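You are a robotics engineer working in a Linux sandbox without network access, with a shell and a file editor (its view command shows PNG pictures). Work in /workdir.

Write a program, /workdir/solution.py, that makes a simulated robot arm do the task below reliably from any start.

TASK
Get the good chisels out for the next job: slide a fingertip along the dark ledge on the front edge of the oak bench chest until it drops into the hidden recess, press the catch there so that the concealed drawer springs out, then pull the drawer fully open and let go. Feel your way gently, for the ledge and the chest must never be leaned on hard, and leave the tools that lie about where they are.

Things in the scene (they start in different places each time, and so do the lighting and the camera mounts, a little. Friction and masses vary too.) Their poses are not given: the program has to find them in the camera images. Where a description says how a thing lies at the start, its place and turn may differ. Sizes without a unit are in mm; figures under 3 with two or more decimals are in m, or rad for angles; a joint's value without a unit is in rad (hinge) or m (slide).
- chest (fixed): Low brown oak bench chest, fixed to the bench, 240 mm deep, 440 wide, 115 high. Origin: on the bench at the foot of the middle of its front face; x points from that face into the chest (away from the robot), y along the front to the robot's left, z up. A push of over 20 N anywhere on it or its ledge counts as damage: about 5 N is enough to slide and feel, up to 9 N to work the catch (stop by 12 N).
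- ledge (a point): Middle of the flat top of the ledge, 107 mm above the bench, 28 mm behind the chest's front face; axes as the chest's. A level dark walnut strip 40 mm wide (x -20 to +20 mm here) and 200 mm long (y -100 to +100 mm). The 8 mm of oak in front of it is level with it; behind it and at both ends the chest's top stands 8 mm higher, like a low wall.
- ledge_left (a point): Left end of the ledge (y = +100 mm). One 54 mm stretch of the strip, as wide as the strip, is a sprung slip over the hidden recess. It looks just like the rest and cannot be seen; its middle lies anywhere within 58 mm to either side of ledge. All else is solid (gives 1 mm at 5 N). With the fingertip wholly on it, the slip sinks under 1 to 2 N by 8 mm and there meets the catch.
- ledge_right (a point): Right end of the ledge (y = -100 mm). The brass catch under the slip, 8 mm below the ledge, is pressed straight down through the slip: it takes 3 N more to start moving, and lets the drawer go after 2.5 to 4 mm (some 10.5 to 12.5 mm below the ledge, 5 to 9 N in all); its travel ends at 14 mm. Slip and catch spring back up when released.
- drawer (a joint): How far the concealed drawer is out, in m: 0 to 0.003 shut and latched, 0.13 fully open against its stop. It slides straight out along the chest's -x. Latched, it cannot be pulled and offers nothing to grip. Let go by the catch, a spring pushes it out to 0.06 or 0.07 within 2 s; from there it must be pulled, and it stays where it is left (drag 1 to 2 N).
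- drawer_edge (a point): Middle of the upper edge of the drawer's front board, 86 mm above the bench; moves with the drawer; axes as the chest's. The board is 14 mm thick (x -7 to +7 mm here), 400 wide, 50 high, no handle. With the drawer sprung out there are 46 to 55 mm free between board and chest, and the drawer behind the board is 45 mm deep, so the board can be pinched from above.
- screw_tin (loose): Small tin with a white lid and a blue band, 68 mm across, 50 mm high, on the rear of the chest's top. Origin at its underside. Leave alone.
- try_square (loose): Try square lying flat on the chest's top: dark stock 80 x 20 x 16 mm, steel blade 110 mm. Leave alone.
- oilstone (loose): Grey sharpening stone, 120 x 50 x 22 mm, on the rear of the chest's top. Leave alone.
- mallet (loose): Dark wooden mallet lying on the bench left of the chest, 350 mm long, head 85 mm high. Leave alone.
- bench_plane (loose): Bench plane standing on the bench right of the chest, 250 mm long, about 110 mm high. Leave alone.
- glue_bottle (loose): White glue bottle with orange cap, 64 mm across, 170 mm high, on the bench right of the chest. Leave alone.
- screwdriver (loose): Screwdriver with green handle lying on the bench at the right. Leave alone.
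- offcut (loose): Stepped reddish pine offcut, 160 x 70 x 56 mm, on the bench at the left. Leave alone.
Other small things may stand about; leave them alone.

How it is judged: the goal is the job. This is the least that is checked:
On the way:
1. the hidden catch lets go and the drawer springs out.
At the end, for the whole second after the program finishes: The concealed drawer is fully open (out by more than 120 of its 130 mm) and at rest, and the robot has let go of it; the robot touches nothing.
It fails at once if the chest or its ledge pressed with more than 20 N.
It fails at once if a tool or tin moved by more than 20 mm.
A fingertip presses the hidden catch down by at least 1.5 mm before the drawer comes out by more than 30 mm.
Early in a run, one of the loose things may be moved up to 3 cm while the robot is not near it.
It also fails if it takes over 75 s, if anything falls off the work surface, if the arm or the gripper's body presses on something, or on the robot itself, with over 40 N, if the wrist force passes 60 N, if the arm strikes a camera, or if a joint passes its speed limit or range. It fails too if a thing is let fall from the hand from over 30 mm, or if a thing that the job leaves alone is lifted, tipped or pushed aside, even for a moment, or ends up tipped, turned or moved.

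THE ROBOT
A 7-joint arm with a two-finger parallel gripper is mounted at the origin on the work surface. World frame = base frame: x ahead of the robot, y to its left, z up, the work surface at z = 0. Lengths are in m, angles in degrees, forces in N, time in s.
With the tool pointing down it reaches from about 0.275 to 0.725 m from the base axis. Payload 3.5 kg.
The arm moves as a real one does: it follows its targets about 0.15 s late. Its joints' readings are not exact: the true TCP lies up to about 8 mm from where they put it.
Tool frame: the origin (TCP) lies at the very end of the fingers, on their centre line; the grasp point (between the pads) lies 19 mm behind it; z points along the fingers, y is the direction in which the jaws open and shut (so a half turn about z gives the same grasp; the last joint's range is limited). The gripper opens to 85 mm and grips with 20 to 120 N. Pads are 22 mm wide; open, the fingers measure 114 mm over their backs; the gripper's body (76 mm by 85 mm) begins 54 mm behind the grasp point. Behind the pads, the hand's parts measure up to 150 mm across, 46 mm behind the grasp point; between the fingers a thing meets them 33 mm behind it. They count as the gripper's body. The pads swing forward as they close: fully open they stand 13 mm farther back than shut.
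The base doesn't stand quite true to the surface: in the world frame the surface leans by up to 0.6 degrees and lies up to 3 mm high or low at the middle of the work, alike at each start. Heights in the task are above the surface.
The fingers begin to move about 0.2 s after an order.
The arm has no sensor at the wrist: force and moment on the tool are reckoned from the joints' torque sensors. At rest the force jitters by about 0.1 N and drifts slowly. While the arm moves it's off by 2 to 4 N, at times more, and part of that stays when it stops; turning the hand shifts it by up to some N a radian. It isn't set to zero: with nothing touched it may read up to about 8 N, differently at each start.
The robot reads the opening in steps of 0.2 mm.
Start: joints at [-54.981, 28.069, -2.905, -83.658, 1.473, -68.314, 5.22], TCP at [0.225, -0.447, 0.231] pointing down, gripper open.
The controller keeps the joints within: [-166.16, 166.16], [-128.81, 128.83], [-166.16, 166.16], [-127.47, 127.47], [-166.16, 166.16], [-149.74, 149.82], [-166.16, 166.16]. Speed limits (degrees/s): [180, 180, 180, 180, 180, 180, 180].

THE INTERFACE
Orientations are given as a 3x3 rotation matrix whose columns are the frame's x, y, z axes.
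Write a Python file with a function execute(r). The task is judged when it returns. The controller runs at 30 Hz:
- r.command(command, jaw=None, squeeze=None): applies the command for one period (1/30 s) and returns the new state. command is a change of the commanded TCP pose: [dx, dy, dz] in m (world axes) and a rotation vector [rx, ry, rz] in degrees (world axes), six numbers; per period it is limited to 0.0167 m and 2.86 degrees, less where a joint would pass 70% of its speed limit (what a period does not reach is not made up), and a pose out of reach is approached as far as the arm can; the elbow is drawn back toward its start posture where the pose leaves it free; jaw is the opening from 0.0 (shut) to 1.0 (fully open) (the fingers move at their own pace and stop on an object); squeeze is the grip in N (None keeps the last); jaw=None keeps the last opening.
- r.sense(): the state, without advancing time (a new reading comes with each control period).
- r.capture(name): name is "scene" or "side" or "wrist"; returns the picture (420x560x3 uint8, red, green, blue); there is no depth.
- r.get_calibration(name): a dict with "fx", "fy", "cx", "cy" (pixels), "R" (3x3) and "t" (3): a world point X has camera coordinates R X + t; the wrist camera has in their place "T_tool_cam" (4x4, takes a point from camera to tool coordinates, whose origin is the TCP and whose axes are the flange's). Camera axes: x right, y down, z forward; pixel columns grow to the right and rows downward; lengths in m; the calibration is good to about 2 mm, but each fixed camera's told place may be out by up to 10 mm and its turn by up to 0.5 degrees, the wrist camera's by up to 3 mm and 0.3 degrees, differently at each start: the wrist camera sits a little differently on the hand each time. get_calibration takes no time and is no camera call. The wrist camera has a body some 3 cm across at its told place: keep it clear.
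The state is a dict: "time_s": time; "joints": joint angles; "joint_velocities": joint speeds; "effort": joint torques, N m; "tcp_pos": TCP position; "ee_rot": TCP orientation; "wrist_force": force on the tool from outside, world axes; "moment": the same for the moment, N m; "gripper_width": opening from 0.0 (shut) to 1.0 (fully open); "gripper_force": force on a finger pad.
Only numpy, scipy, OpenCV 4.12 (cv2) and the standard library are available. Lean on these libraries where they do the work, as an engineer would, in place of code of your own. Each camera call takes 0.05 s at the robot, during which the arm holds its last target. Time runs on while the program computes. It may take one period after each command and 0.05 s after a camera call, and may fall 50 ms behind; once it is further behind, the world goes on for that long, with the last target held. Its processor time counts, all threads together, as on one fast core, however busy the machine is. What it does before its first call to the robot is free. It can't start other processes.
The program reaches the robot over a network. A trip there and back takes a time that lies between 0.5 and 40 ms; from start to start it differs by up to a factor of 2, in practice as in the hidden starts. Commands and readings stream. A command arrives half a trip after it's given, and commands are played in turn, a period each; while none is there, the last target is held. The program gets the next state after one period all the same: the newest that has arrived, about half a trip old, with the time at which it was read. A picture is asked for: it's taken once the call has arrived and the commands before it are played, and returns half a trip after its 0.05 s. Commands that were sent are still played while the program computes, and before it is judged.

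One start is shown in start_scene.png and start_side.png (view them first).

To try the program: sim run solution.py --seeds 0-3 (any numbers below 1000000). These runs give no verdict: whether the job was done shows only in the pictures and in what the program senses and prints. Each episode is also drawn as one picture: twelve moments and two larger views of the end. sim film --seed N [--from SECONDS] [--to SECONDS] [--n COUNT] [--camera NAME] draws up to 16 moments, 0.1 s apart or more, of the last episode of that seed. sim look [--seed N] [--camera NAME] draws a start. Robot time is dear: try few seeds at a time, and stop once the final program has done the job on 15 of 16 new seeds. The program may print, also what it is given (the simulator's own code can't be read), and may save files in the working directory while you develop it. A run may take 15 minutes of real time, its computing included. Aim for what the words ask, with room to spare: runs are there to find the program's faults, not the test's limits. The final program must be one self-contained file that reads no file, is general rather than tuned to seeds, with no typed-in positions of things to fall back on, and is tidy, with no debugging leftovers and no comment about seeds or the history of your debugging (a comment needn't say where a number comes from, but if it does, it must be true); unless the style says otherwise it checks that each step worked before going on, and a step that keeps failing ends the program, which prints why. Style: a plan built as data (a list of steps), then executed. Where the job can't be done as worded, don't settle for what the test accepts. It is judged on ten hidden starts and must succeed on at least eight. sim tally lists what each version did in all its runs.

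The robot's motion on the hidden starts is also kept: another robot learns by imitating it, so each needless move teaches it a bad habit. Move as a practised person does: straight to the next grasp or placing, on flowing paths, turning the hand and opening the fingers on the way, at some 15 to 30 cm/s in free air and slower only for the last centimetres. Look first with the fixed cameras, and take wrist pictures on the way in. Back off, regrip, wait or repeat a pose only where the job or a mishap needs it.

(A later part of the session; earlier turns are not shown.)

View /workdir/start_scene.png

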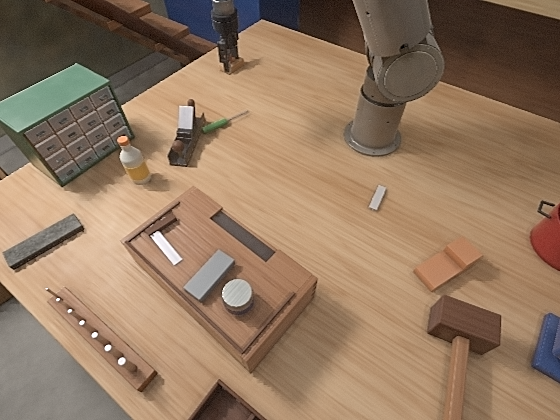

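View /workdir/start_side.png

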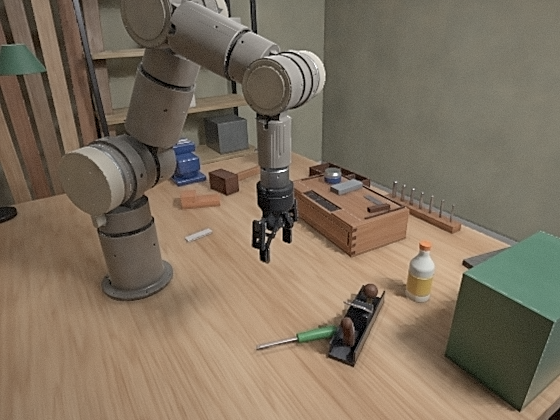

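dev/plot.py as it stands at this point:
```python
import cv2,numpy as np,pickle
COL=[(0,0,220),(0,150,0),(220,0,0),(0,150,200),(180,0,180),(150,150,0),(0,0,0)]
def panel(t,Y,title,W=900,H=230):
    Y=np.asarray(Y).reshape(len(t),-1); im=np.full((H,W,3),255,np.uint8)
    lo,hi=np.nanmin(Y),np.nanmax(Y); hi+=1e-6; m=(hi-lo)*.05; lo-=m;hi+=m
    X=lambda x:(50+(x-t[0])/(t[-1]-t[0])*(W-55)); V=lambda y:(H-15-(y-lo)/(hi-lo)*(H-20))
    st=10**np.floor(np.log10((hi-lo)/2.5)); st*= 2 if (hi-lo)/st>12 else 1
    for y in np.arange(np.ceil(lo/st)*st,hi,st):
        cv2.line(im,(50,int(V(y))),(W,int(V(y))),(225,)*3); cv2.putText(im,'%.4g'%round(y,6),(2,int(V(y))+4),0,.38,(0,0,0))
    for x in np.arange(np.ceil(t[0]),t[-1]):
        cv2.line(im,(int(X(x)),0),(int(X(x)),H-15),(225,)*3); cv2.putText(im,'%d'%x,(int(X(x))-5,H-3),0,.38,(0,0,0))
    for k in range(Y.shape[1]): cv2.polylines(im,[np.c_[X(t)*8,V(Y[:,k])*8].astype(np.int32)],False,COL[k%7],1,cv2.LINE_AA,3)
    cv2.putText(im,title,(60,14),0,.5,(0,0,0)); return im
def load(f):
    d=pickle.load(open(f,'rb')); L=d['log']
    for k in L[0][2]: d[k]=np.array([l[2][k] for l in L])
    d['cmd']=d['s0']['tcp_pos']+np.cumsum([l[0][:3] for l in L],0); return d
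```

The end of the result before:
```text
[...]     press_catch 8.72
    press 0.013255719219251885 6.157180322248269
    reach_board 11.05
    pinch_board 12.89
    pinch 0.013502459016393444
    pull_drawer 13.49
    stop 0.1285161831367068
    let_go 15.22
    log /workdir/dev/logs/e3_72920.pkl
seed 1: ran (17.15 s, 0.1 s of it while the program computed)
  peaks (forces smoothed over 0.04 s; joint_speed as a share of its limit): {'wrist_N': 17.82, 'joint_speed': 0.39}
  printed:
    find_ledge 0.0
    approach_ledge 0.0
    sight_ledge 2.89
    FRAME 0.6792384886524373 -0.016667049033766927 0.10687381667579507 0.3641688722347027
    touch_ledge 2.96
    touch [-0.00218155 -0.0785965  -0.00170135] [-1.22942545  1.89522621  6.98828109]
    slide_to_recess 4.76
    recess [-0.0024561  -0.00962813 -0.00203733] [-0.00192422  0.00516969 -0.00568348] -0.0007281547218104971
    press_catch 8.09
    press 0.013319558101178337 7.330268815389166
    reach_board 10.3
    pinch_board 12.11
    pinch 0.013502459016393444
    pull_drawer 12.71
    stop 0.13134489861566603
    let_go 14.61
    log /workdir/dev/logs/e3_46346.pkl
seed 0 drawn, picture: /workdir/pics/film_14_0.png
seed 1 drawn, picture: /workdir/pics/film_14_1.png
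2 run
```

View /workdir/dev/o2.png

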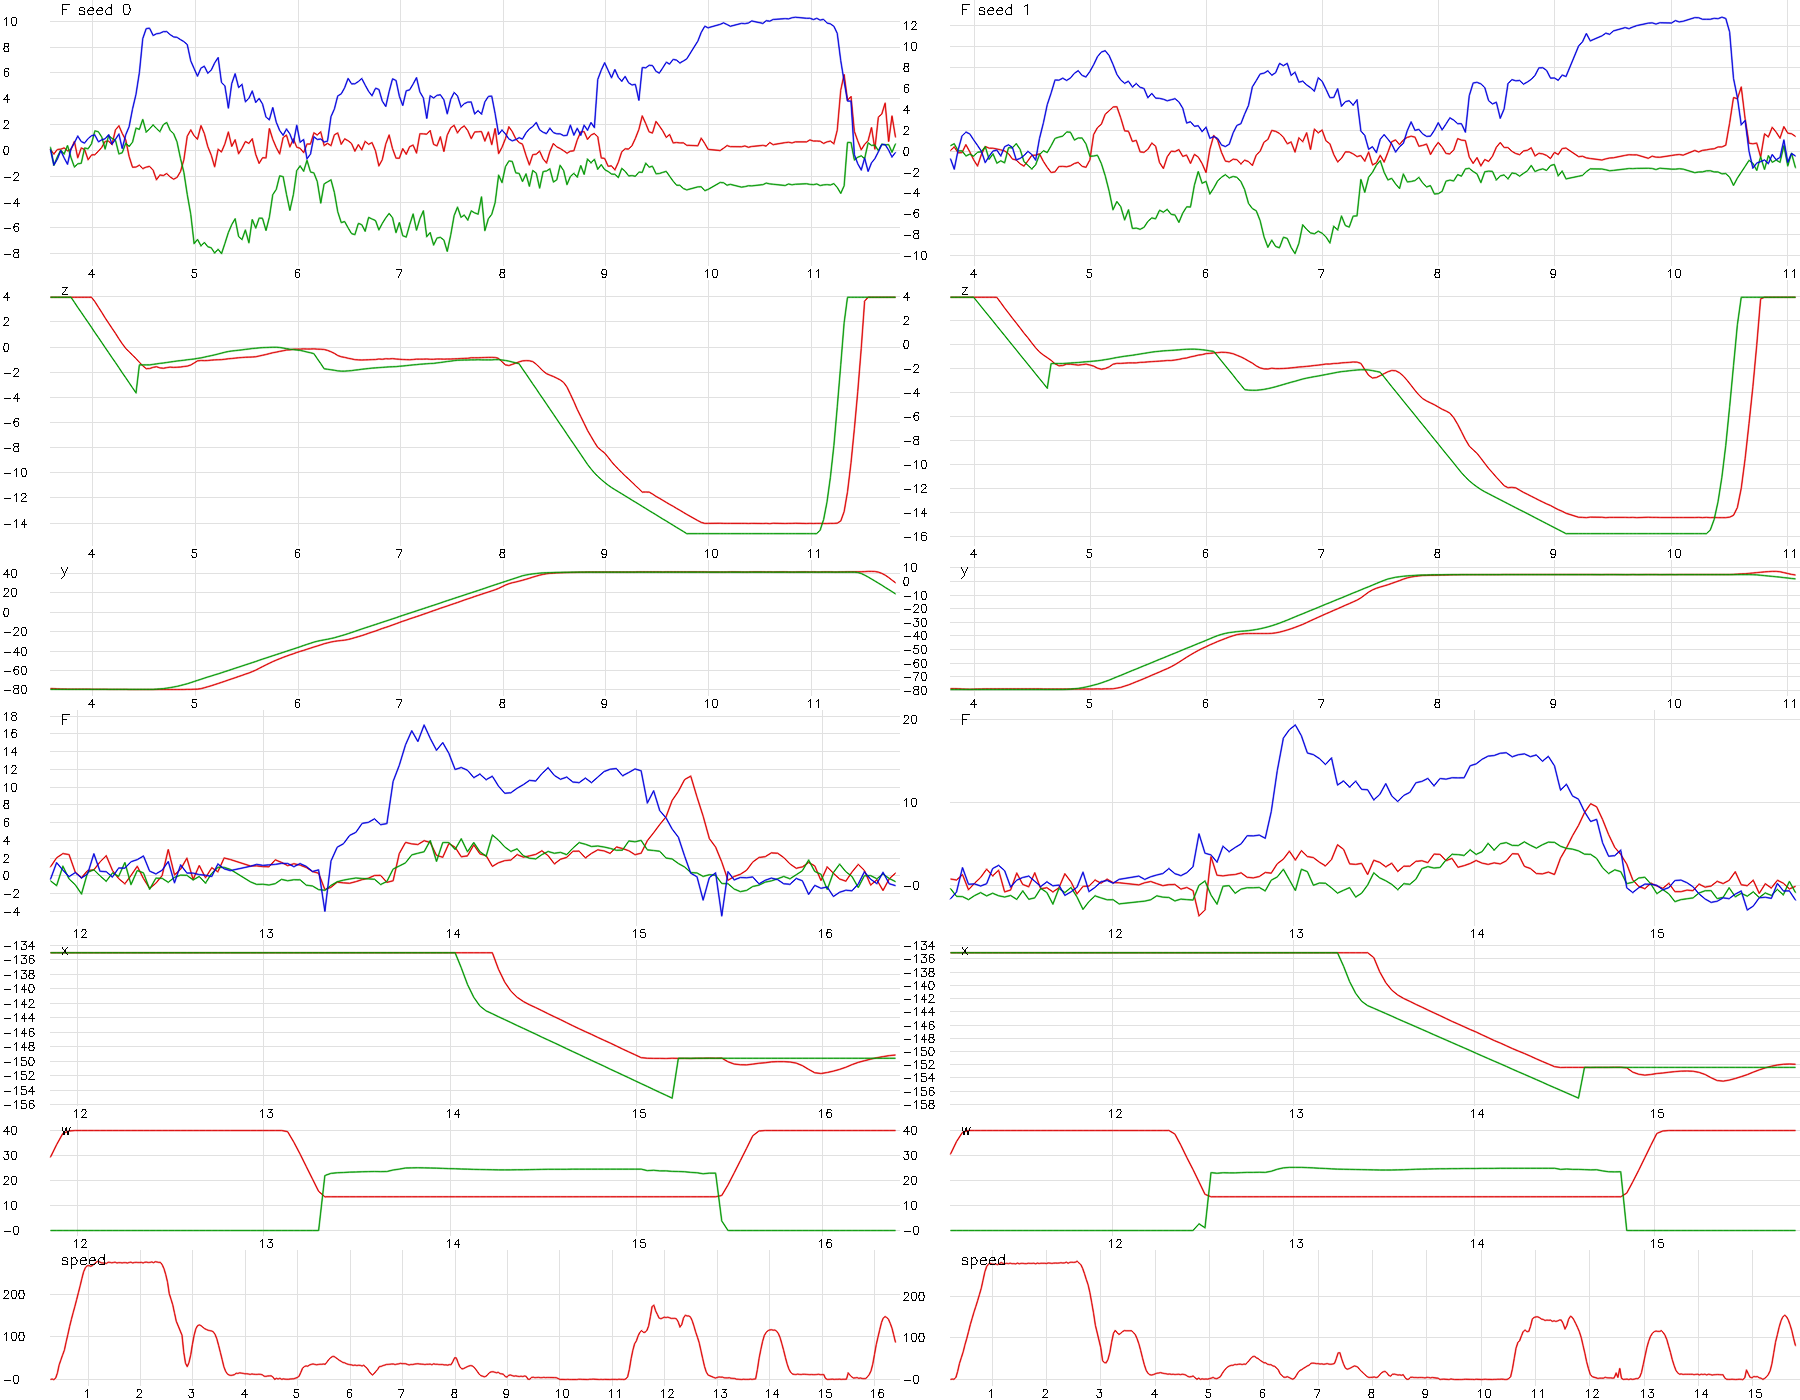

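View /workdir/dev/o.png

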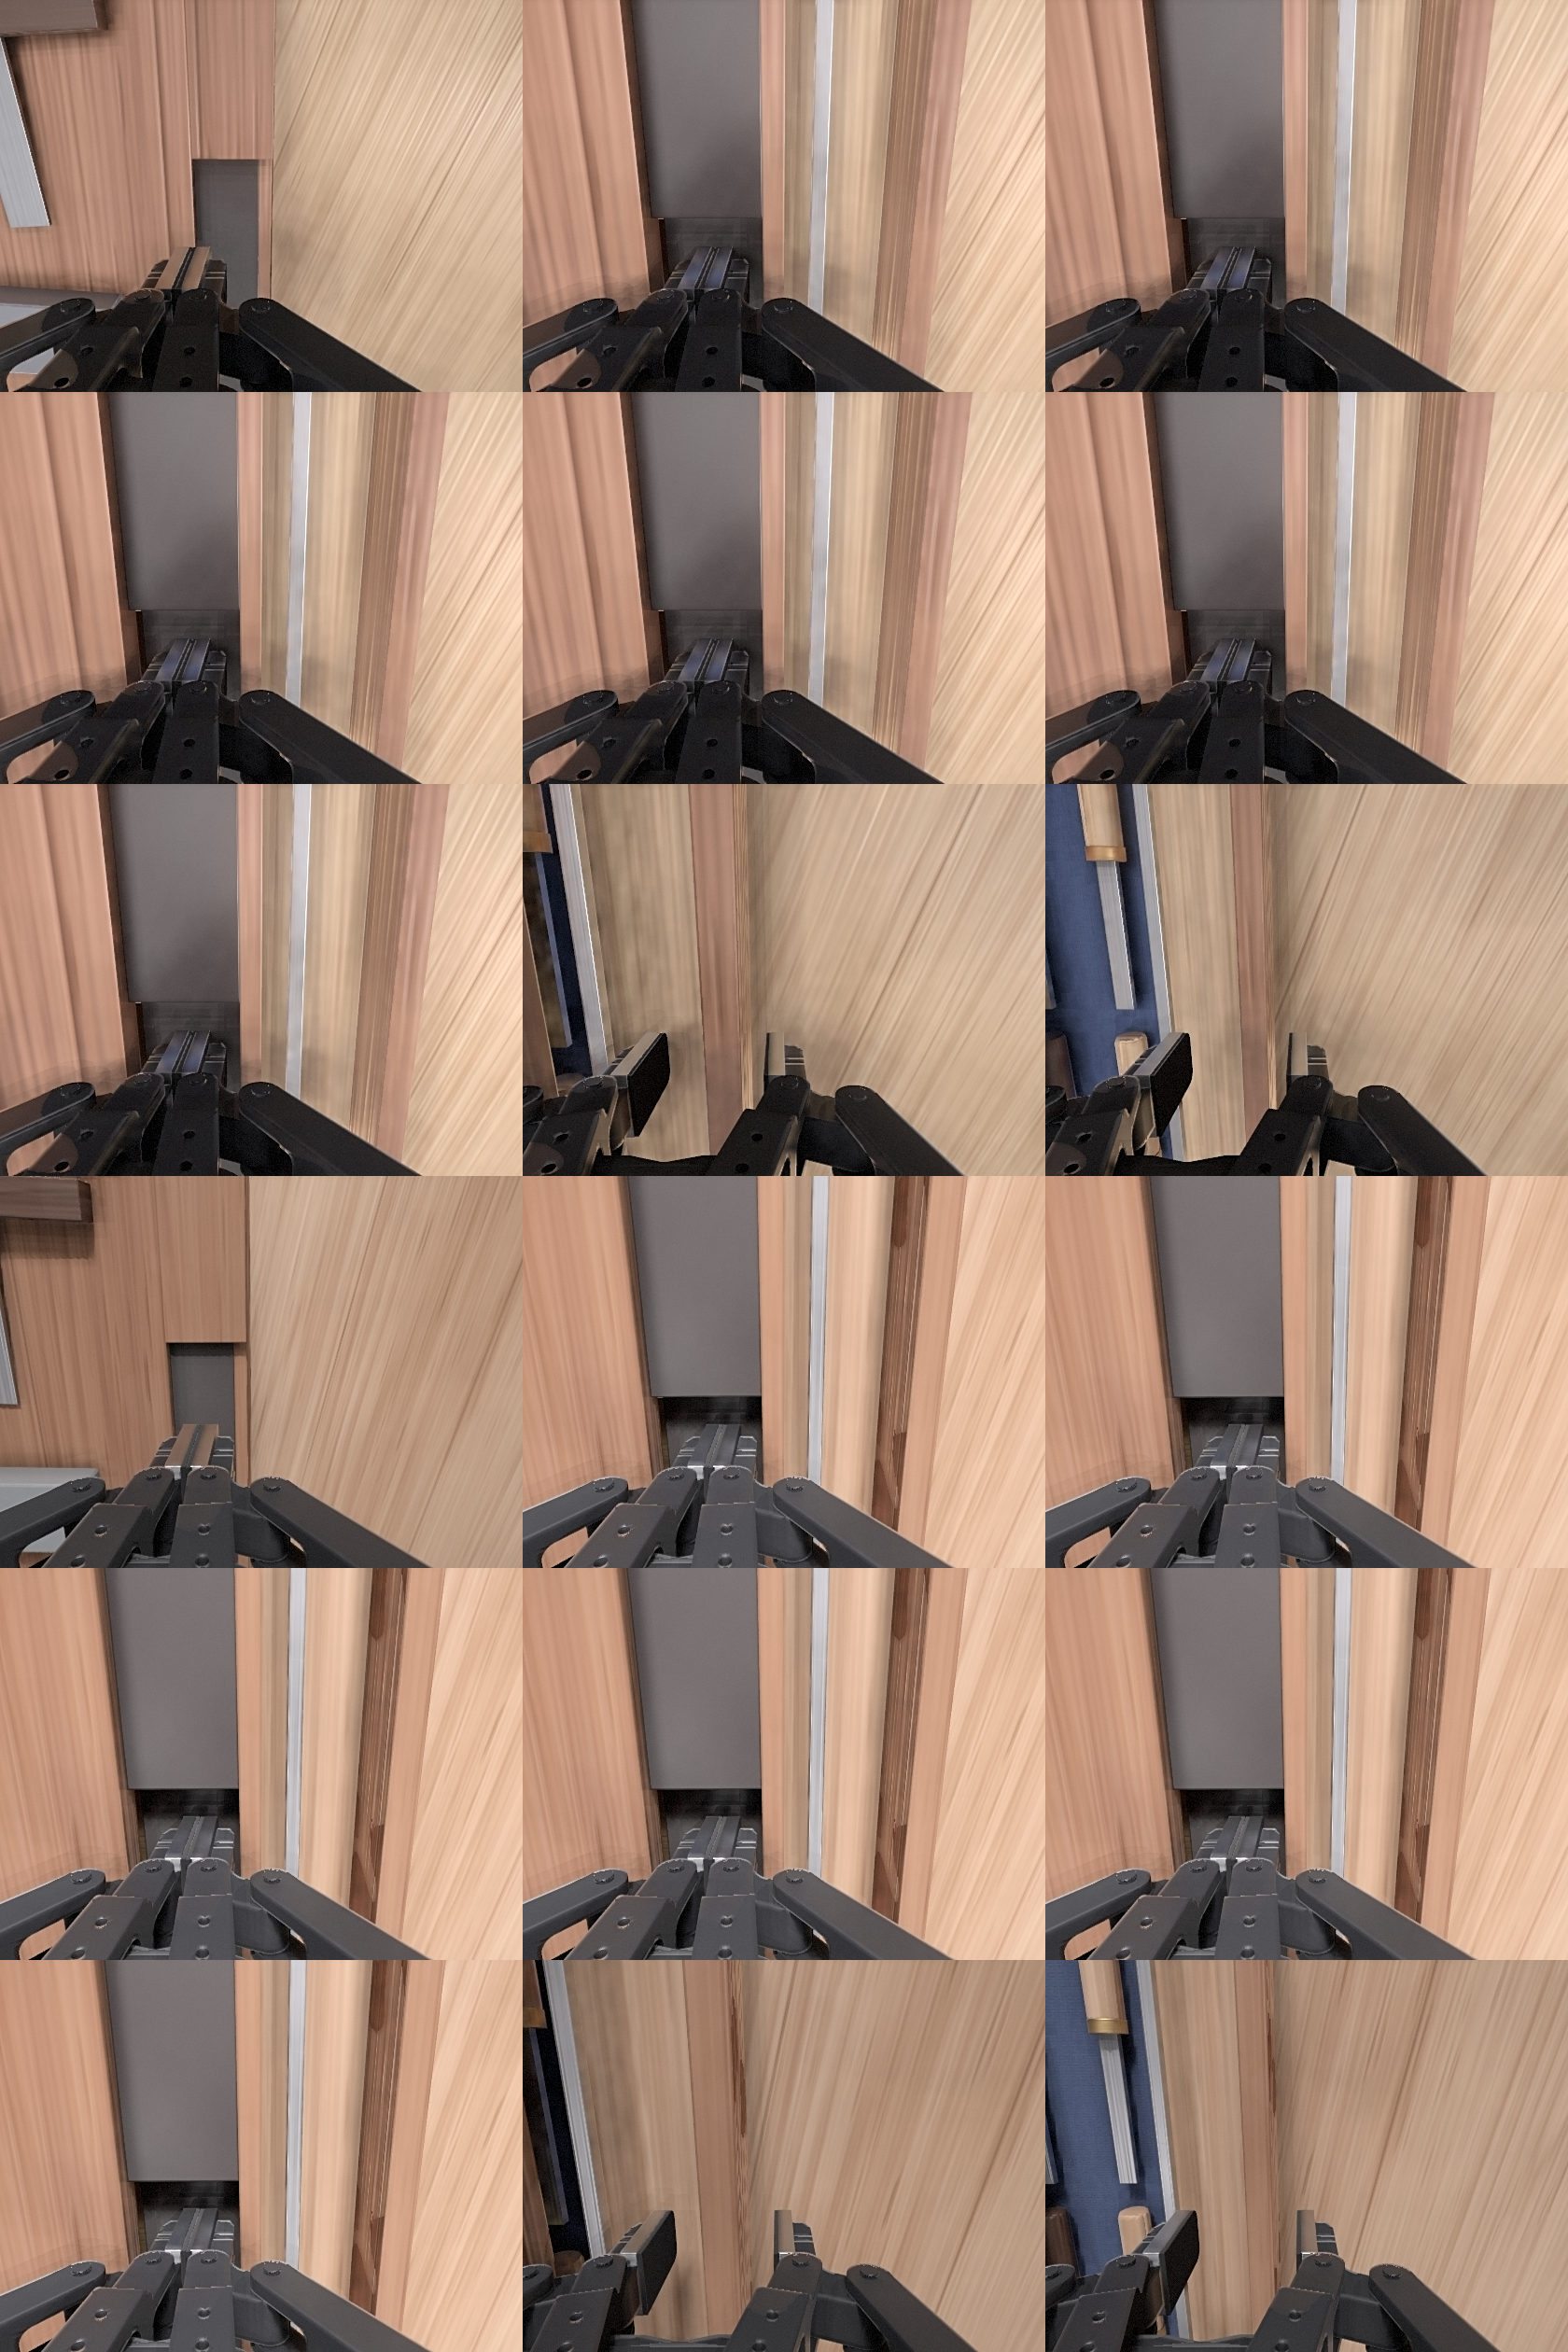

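```bash
cd /workdir; cat > dev/t3.py <<'E'
import sys,glob,time; sys.path[:0]=['dev','.']
from plot import *
from vision import *
np.set_printoptions(precision=2,suppress=True)
def view(d,p,al):
    n,im,a,b,k=p;c=d['cal']['wrist'];T=np.eye(4);T[:3,:3]=b['ee_rot'];T[:3,3]=a['tcp_pos']*(1-al)+al*b['tcp_pos'];T=np.linalg.inv(T@c['T_tool_cam'])
    return View(im,c,T[:3,:3],T[:3,3],250)
pan=[]
for f,p in (('72920',[.60354,-.01294,.1072,.216]),('46346',[.67885,-.01546,.1059,.3633])):
    L=Frame(p);d=load('dev/logs/e3_%s.pkl'%f);P=d['pics'][1]
    print(P[3]['time_s']-P[2]['time_s'],L.local(P[2]['tcp_pos'])*1e3,L.local(P[3]['tcp_pos'])*1e3)
    for al in (-.5,0,.5,1):
        W=fit_ledge(view(d,P,al),L,np.array([.02,.02,.01,.01]),.025);print(al,L.local(W.world([0,-.08,0]))*1e3)
    e=(d['tcp_pos']-d['cmd']+d['s0']['tcp_pos'])
    d1=load('dev/logs/e1_%s.pkl'%f);e=(d1['tcp_pos']-d1['cmd']+d1['s0']['tcp_pos'])*1e3;t=d1['time_s']
    print('offs',e[(t>6.3)&(t<7.2)].mean(0),e[(t>10)&(t<12)].mean(0))
    for tag,k in (('e2',2),('e3',2),('e3',-1)):
        d=load('dev/logs/%s_%s.pkl'%(tag,f));v=view(d,d['pics'][k],.5);y=L.local(v.centre)[1]
        out=np.arange(-.02,.16,.0005);pts=np.stack(np.broadcast_arrays((FRONT_X-out)[:,None],y+np.linspace(-.02,.04,30),BOARD_TOP_Z),-1)
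        im=v.image+4
        pr=[np.median(v.sample(c,L.world(pts)),1) for c in (np.log(im[...,0]/im[...,1]),np.log(im[...,0]/im[...,2])/2,np.log(im[...,1])/4-1)]
        pan.append(panel(out*100,np.nan_to_num(np.array(pr).T),tag+f,W=600))
cv2.imwrite('dev/o.png',np.vstack([np.hstack(pan[:3]),np.hstack(pan[3:])]))
E
python3 dev/t3.py
```

View /workdir/dev/o.png

```text
0.07500000000000018 [-11.42 -72.87  91.17] [-10.3  -72.49  82.78]
-0.5 [ -1.19 -80.39   7.58]
0 [ -0.61 -80.14   3.26]
0.5 [ -0.01 -79.91  -1.06]
1 [  0.57 -79.76  -5.38]
offs [ 224.59 -446.7   232.9 ] [ 225.83 -451.61  231.31]
0.06659999999999977 [  4.63 -68.18  88.43] [  5.23 -69.89  82.9 ]
-0.5 [ -0.58 -79.52   6.62]
0 [ -0.25 -80.41   3.78]
0.5 [  0.02 -81.33   1.12]
1 [  0.31 -82.2   -1.55]
offs [ 224.58 -446.71  232.82] [ 226.09 -451.26  231.32]
```

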